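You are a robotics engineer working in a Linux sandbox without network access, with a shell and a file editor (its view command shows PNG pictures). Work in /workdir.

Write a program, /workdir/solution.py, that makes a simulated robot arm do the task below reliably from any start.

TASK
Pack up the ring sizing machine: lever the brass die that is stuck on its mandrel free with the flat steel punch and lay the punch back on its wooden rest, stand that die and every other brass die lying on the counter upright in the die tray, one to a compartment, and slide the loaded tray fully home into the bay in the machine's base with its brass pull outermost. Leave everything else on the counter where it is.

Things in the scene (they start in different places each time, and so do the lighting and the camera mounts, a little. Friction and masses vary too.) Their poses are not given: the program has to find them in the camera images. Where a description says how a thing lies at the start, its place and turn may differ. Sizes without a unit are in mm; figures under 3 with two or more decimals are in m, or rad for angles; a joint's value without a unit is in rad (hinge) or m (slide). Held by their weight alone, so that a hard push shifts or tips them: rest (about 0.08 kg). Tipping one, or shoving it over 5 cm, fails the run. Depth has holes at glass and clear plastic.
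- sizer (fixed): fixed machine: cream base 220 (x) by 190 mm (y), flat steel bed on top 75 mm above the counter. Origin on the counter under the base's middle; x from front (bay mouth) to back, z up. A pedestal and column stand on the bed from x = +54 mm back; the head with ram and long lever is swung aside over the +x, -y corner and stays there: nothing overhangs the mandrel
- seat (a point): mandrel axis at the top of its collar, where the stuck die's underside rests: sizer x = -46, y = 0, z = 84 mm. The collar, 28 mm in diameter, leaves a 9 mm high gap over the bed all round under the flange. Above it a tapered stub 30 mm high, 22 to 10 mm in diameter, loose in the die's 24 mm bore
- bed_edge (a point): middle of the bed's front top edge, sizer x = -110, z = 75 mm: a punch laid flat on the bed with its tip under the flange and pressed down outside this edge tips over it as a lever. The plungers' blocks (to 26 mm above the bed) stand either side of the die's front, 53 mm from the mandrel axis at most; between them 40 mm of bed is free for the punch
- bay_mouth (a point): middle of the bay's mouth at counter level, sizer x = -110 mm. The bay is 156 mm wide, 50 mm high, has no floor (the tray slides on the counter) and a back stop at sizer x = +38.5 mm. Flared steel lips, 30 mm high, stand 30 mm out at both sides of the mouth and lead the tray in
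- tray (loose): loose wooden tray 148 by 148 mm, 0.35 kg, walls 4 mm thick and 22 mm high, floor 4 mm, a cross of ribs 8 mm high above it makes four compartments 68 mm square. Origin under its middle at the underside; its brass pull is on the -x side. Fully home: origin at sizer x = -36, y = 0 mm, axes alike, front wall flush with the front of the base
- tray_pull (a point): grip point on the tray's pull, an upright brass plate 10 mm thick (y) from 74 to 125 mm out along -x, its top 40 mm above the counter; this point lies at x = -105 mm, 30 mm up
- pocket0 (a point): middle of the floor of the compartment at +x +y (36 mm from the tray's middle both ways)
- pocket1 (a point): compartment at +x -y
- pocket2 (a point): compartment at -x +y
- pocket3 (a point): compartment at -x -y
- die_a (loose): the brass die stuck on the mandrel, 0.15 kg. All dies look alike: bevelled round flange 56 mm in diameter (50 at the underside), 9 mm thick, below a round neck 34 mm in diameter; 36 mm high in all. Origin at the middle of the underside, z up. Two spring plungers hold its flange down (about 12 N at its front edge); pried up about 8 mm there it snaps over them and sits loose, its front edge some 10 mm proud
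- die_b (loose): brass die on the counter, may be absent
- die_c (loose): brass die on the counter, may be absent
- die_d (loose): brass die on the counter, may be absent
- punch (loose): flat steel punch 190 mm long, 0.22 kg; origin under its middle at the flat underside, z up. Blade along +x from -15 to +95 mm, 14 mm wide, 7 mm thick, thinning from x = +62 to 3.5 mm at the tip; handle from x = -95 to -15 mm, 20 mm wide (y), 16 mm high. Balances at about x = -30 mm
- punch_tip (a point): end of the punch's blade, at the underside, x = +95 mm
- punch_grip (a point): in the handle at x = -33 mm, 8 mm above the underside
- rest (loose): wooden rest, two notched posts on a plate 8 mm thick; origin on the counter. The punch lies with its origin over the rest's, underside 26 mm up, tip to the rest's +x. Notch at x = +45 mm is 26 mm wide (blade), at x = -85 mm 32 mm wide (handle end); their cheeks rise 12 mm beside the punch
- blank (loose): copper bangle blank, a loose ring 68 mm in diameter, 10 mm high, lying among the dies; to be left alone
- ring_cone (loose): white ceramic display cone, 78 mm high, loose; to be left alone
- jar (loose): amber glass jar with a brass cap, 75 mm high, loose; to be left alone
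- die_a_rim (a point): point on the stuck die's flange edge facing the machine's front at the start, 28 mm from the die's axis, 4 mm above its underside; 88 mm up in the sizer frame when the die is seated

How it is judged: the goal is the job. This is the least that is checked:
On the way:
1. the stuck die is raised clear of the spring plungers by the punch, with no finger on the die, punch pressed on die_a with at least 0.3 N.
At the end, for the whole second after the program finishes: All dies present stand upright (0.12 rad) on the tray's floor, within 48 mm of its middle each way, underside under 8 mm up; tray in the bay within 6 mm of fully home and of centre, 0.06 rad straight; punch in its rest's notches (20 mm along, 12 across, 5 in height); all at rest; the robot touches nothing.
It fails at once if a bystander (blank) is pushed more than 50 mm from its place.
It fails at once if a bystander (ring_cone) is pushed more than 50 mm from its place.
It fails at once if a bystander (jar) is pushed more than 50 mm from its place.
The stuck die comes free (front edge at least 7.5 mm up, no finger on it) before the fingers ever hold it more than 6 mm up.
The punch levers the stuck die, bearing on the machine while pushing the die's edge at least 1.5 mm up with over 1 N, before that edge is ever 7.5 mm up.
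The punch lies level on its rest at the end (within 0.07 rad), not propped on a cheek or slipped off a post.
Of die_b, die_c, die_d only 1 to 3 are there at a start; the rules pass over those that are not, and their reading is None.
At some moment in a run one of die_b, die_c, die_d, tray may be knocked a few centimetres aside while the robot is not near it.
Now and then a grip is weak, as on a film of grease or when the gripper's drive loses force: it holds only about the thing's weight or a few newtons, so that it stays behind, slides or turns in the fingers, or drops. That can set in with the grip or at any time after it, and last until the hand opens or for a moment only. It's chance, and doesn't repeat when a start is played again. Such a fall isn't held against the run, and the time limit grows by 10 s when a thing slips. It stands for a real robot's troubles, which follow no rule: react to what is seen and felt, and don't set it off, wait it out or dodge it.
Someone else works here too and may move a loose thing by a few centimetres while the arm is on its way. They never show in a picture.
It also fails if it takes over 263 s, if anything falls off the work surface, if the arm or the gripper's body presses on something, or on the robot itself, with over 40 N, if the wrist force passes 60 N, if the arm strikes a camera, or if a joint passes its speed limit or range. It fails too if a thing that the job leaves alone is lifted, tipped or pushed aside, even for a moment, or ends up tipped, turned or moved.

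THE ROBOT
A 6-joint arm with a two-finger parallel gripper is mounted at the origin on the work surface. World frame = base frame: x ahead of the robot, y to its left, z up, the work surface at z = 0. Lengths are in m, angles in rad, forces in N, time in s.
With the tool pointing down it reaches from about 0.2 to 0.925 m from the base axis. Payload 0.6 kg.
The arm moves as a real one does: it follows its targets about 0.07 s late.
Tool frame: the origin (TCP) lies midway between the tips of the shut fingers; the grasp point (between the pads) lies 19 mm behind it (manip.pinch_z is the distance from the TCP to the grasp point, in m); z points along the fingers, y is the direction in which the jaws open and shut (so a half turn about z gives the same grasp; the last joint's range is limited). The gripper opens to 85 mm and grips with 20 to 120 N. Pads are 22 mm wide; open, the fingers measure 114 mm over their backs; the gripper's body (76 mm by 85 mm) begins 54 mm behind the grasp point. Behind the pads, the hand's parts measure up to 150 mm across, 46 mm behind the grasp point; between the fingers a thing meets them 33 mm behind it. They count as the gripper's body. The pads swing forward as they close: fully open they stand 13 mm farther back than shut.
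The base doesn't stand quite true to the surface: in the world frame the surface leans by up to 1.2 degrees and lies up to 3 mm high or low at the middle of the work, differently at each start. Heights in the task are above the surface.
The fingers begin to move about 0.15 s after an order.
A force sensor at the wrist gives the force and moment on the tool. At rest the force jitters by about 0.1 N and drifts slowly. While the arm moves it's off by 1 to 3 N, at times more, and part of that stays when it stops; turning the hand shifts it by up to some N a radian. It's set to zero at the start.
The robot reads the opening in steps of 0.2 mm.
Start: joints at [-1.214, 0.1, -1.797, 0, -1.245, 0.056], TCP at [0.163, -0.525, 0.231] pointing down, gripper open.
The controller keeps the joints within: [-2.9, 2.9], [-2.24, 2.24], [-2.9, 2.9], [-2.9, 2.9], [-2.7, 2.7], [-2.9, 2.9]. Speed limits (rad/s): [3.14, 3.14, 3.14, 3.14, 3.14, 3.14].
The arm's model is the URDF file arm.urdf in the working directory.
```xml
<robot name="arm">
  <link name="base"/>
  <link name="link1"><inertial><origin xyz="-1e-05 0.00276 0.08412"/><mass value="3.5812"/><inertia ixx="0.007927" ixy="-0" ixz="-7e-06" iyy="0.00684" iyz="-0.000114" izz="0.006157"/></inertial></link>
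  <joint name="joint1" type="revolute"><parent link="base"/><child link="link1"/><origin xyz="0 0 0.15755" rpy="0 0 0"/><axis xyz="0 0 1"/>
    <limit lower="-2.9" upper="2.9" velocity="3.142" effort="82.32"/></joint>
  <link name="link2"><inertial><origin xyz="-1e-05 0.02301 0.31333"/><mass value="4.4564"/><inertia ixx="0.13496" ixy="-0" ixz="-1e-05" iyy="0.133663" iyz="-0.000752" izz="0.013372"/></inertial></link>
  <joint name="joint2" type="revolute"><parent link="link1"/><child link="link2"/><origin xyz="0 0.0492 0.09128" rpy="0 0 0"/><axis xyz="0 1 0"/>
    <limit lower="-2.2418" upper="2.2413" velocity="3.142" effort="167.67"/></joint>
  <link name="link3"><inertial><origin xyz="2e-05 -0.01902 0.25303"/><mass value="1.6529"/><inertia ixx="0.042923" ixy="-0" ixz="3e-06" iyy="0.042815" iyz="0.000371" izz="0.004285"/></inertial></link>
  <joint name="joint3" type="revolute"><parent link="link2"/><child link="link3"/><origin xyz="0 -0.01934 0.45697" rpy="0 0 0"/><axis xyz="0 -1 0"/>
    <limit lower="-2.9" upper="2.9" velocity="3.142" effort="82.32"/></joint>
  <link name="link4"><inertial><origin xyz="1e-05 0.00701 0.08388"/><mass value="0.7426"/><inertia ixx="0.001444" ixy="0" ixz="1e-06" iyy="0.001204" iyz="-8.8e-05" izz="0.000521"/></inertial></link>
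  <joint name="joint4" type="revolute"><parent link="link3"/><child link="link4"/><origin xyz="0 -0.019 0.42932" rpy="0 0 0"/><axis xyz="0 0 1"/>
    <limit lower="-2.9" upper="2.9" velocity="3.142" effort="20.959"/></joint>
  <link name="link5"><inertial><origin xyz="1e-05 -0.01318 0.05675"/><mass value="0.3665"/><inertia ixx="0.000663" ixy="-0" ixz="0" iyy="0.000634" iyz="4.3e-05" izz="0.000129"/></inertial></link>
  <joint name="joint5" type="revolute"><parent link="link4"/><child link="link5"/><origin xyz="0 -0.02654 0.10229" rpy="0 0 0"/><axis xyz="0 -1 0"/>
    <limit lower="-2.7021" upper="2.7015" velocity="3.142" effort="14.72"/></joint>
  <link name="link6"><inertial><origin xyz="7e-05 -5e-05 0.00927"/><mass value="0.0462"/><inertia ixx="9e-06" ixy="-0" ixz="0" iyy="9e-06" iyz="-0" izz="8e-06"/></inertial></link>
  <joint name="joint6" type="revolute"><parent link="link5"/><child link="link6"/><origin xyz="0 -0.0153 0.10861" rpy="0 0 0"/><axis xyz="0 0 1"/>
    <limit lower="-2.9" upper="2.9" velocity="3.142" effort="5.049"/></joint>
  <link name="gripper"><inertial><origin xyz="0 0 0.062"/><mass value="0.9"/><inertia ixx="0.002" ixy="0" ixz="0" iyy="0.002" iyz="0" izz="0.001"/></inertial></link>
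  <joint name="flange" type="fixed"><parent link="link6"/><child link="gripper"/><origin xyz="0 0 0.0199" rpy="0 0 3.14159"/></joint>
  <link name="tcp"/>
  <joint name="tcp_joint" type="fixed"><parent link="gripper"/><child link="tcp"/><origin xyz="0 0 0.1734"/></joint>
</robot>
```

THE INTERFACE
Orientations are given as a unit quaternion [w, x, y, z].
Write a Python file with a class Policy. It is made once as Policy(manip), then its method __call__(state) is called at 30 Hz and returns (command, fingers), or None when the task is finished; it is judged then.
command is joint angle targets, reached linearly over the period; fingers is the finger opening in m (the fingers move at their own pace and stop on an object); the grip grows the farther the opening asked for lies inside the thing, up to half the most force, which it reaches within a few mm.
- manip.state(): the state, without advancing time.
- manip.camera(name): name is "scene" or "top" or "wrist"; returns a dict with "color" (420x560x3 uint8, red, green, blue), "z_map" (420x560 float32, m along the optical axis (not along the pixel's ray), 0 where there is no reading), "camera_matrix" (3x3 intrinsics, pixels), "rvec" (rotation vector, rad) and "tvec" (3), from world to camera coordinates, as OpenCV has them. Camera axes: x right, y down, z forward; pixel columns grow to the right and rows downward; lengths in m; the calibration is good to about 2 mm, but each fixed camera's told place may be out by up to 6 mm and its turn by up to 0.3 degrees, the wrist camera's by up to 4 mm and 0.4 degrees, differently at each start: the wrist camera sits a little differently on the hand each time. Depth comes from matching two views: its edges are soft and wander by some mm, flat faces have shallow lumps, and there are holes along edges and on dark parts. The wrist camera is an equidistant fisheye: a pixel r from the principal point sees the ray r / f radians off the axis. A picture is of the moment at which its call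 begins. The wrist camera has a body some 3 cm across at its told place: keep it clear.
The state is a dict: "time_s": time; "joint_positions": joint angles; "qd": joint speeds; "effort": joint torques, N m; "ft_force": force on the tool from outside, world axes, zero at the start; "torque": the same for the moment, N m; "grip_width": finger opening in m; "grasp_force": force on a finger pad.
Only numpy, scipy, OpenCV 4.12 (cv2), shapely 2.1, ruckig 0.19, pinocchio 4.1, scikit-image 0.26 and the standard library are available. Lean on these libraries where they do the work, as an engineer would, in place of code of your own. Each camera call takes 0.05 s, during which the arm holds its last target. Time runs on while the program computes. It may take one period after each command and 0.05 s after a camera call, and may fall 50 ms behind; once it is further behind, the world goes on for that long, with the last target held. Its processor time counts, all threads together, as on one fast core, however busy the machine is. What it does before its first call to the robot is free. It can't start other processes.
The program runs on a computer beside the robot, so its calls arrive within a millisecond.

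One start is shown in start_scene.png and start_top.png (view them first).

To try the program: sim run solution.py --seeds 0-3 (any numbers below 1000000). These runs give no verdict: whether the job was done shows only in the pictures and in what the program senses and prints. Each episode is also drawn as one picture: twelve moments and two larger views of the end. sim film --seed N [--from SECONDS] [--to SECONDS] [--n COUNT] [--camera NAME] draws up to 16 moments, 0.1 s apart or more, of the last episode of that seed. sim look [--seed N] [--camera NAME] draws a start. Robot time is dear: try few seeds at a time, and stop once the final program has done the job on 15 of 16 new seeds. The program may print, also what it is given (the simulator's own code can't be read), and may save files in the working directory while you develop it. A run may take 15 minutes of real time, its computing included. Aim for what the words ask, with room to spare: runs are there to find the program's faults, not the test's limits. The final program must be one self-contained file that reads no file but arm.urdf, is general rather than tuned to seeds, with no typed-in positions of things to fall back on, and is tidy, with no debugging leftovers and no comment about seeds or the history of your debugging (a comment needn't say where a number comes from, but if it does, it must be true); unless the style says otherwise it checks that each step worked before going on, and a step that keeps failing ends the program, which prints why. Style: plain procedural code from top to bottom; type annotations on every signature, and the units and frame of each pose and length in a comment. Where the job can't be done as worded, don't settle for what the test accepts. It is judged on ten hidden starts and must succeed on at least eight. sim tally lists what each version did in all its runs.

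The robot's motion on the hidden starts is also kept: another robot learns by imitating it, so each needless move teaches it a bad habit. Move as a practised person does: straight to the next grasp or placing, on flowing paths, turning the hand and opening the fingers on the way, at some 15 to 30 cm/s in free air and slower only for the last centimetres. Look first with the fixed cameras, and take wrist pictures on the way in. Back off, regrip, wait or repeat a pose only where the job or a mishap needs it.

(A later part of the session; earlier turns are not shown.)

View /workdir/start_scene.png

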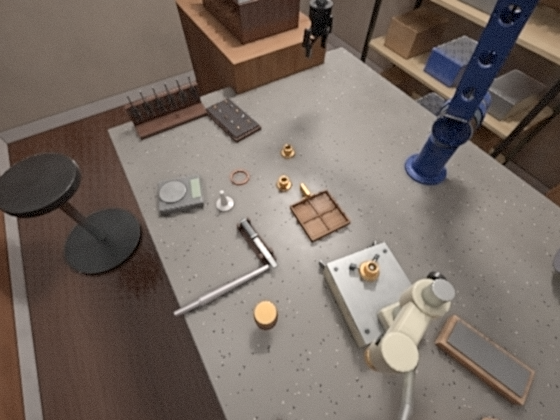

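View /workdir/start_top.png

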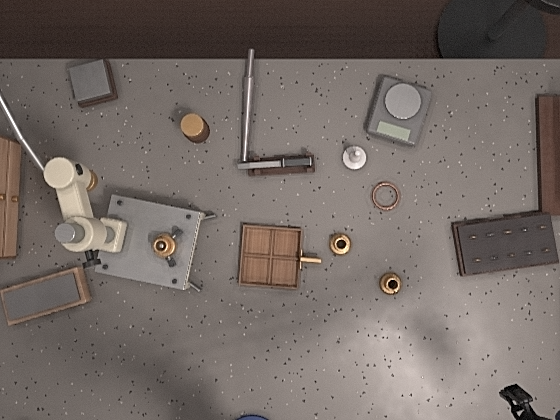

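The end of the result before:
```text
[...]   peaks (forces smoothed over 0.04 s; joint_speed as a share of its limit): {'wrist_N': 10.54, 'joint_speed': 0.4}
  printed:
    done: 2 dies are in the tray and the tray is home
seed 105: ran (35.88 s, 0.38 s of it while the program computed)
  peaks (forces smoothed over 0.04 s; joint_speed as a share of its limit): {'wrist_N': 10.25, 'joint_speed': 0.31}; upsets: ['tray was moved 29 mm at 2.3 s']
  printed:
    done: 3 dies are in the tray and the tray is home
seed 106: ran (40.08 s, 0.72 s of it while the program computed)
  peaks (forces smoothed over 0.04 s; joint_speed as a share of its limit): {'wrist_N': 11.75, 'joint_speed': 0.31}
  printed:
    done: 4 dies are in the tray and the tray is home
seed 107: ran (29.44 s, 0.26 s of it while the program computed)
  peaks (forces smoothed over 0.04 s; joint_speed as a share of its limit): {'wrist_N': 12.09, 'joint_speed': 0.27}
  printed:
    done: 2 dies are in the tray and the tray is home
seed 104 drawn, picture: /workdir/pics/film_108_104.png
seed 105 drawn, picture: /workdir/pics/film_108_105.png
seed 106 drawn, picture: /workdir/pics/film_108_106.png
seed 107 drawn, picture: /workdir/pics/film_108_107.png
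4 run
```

```bash
cd /workdir && sim run solution.py --seeds 108-111; cat > dev/ends.py <<'E'
import sys,glob,cv2,numpy as np,os
L=[]
for s in sys.argv[1:]:
    f=max(glob.glob(f'pics/film_*_{s}.png'),key=os.path.getmtime);im=cv2.imread(f)[675:]
    im=np.hstack([cv2.resize(im[:,:600],(480,360)),cv2.resize(im[60:330,660:1080],(520,360))]);cv2.putText(im,s,(5,350),0,.8,(0,0,255),2);L.append(im)
cv2.imwrite('dev/a.png',np.vstack([np.hstack(L[i:i+2]) for i in range(0,len(L),2)]))
E
python dev/ends.py 104 105 106 107 108 109 110 111
```

View /workdir/dev/a.png

```text
seed 108: ran (34.89 s, 0.29 s of it while the program computed)
  peaks (forces smoothed over 0.04 s; joint_speed as a share of its limit): {'wrist_N': 13.68, 'joint_speed': 0.3}; upsets: ['tray was moved 27 mm at 2.0 s']
  printed:
    done: 3 dies are in the tray and the tray is home
seed 109: ran (30.97 s, 0.53 s of it while the program computed)
  peaks (forces smoothed over 0.04 s; joint_speed as a share of its limit): {'wrist_N': 9.56, 'joint_speed': 0.32}
  printed:
    done: 2 dies are in the tray and the tray is home
seed 110: ran (49.95 s, 0.87 s of it while the program computed)
  peaks (forces smoothed over 0.04 s; joint_speed as a share of its limit): {'wrist_N': 14.26, 'joint_speed': 0.28}; upsets: ['die_d knocked at 45.7 s']
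  printed:
    the punch's rest bars the tray's way; setting it aside for the moment
    done: 4 dies are in the tray and the tray is home
seed 111: ran (36.54 s, 0.31 s of it while the program computed)
  peaks (forces smoothed over 0.04 s; joint_speed as a share of its limit): {'wrist_N': 10.87, 'joint_speed': 0.28}; upsets: ['die_b knocked at 12.0 s']
  printed:
    done: 3 dies are in the tray and the tray is home
seed 108 drawn, picture: /workdir/pics/film_112_108.png
seed 109 drawn, picture: /workdir/pics/film_112_109.png
seed 110 drawn, picture: /workdir/pics/film_112_110.png
seed 111 drawn, picture: /workdir/pics/film_112_111.png
4 run
```

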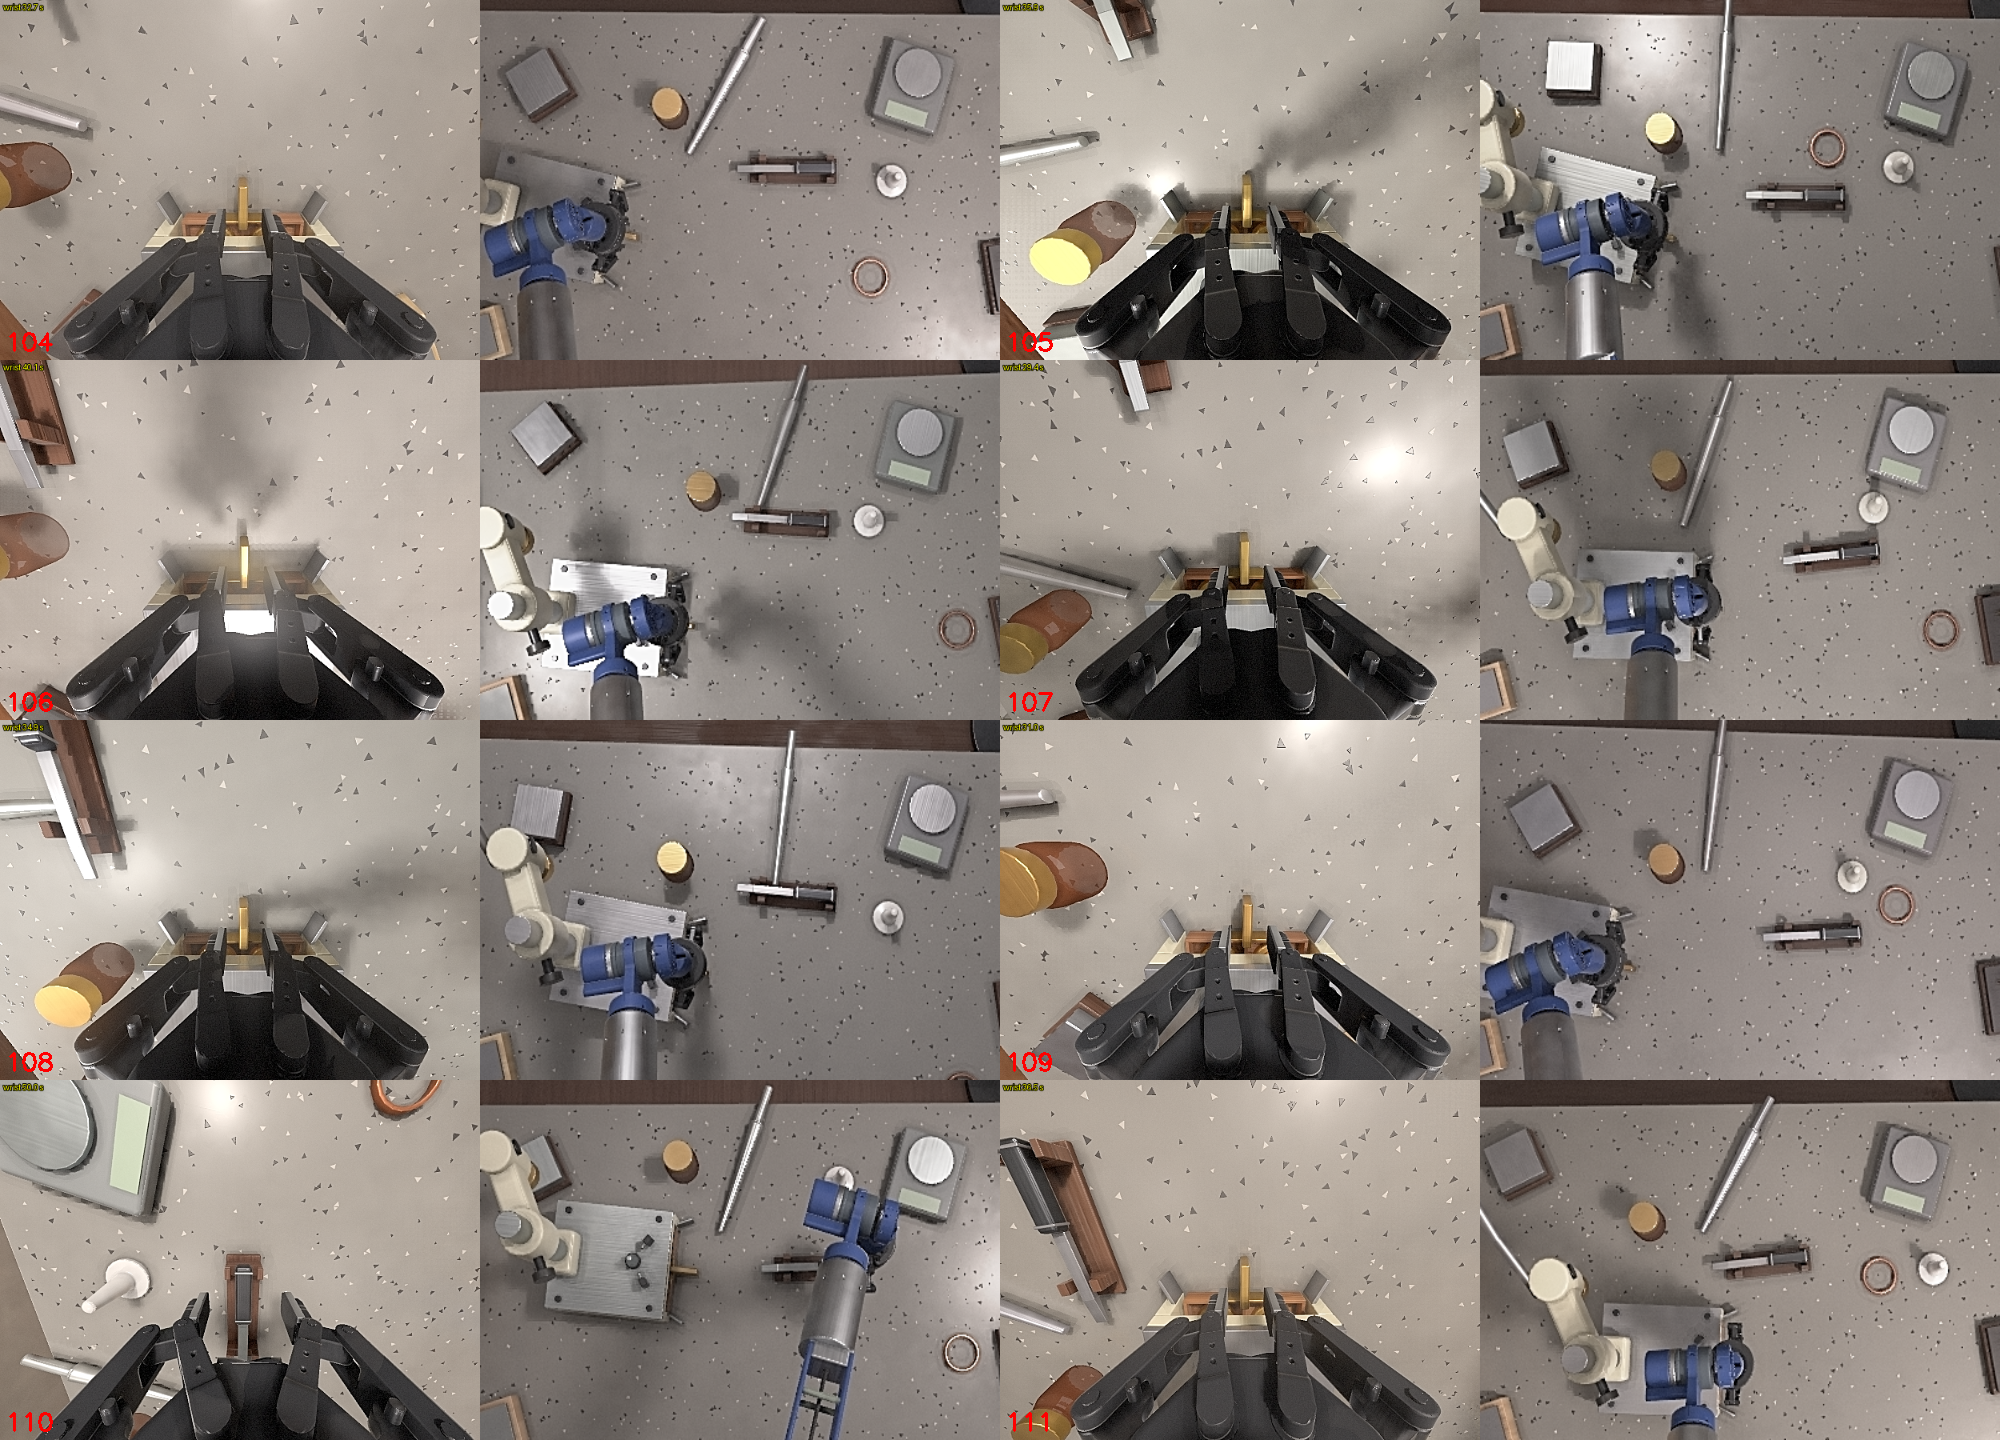

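```bash
cd /workdir && sim run solution.py --seeds 112-115 | grep -v drawn; sim run solution.py --seeds 116-119 | grep -v drawn; python dev/ends.py 112 113 114 115 116 117 118 119; sim tally | tail -3
```

View /workdir/dev/a.png

```text
seed 112: ran (37.14 s, 0.57 s of it while the program computed)
  peaks (forces smoothed over 0.04 s; joint_speed as a share of its limit): {'wrist_N': 13.87, 'joint_speed': 0.32}
  printed:
    done: 3 dies are in the tray and the tray is home
seed 113: ran (35.18 s, 0.71 s of it while the program computed)
  peaks (forces smoothed over 0.04 s; joint_speed as a share of its limit): {'wrist_N': 13.33, 'joint_speed': 0.27}
  printed:
    done: 3 dies are in the tray and the tray is home
seed 114: ran (33.12 s, 0.4 s of it while the program computed)
  peaks (forces smoothed over 0.04 s; joint_speed as a share of its limit): {'wrist_N': 11.3, 'joint_speed': 0.33}; upsets: ['die_d knocked at 8.4 s']
  printed:
    searching for a die
    done: 2 dies are in the tray and the tray is home
seed 115: ran (36.88 s, 0.65 s of it while the program computed)
  peaks (forces smoothed over 0.04 s; joint_speed as a share of its limit): {'wrist_N': 11.17, 'joint_speed': 0.29}
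  printed:
    done: 3 dies are in the tray and the tray is home
4 run
seed 116: ran (38.66 s, 0.44 s of it while the program computed)
  peaks (forces smoothed over 0.04 s; joint_speed as a share of its limit): {'wrist_N': 11.34, 'joint_speed': 0.27}
  printed:
    done: 4 dies are in the tray and the tray is home
seed 117: ran (37.12 s, 0.48 s of it while the program computed)
  peaks (forces smoothed over 0.04 s; joint_speed as a share of its limit): {'wrist_N': 10.96, 'joint_speed': 0.3}; upsets: ['tray was moved 29 mm at 2.2 s']
  printed:
    searching for the tray
    done: 3 dies are in the tray and the tray is home
seed 118: ran (35.73 s, 0.6 s of it while the program computed)
  peaks (forces smoothed over 0.04 s; joint_speed as a share of its limit): {'wrist_N': 12.05, 'joint_speed': 0.31}; upsets: ['tray was moved 15 mm at 2.3 s', 'die_d knocked at 24.4 s']
  printed:
    done: 3 dies are in the tray and the tray is home
seed 119: ran (35.47 s, 0.57 s of it while the program computed)
  peaks (forces smoothed over 0.04 s; joint_speed as a share of its limit): {'wrist_N': 14.33, 'joint_speed': 0.37}; upsets: ['tray was moved 27 mm at 3.0 s']
  printed:
    done: 3 dies are in the tray and the tray is home
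4 run
version 21, dev/prog.py: 4 runs, on seeds 103,201-202,205; peak wrist force 30 N, highest fall 0 mm, largest shift of a thing to be left alone 0 mm
version 22, dev/prog.py: 3 runs, on seeds 201-202,214; peak wrist force 15 N, highest fall 0 mm, largest shift of a thing to be left alone 0 mm
version 23, solution.py as it stands: 16 runs, on seeds 104-119; peak wrist force 14 N, highest fall 0 mm, largest shift of a thing to be left alone 0 mm
```

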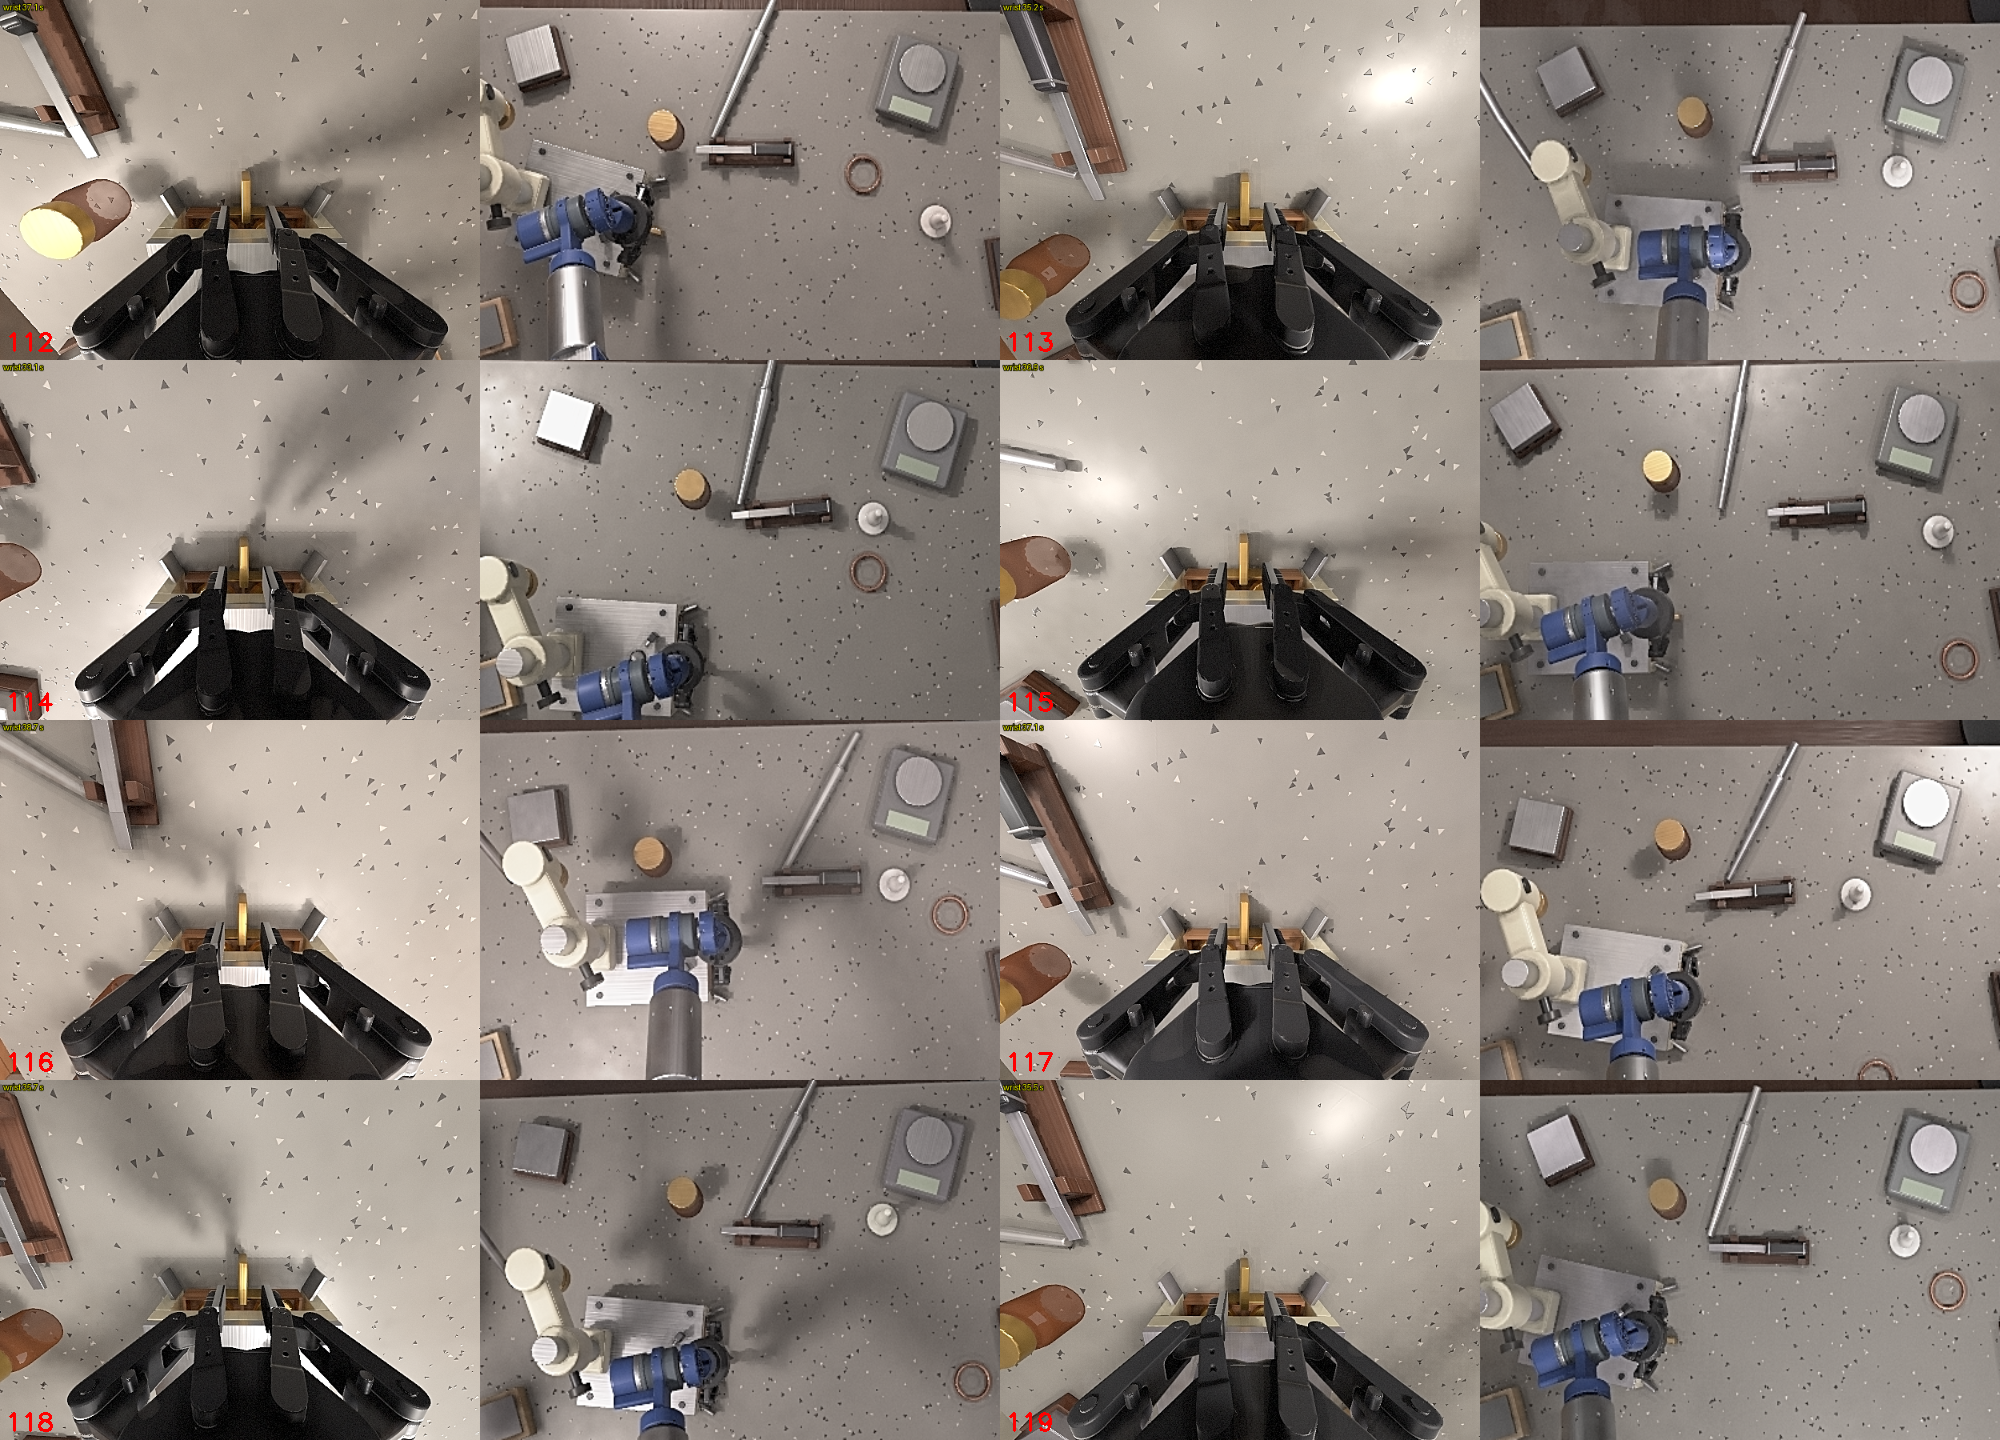

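```bash
cd /workdir && python - <<'E'
import glob,cv2,numpy as np,os
L=[]
for s in range(104,120):
    im=cv2.resize(cv2.imread(max(glob.glob(f'pics/film_*_{s}.png'),key=os.path.getmtime))[675:,600:],(500,375));cv2.putText(im,str(s),(5,365),0,.8,(0,0,255),2);L.append(im)
cv2.imwrite('dev/a.png',np.vstack([np.hstack(L[i:i+4]) for i in range(0,16,4)]))
E
wc -l solution.py; grep -n "open(\|pickle\|DBG" solution.py
```

View /workdir/dev/a.png

```text
1810 solution.py
```

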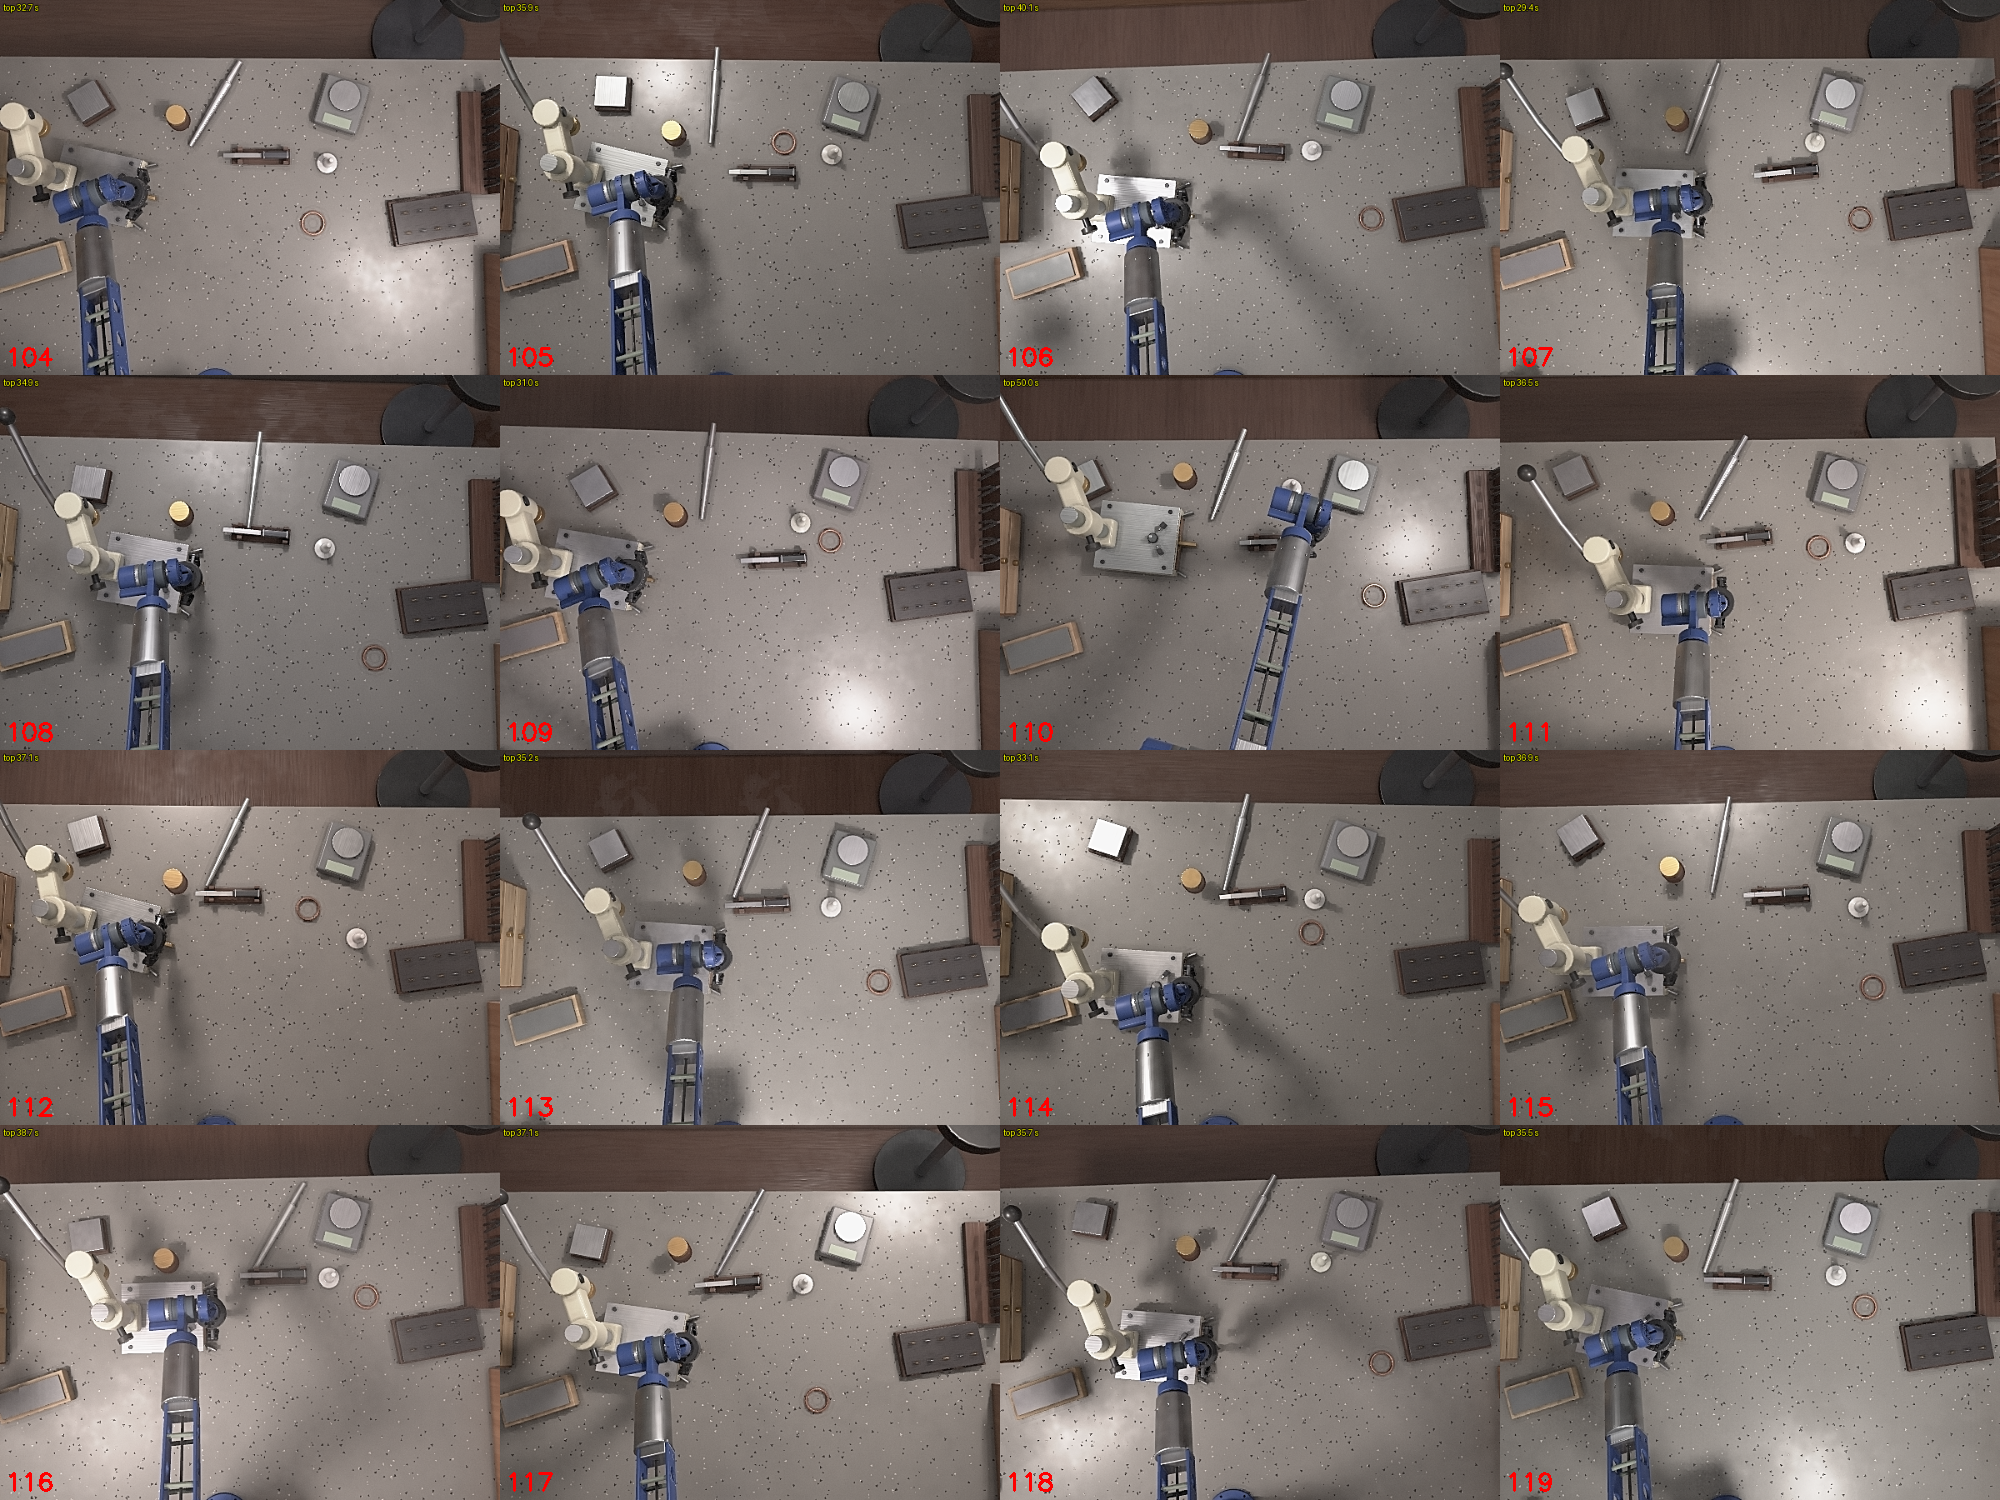

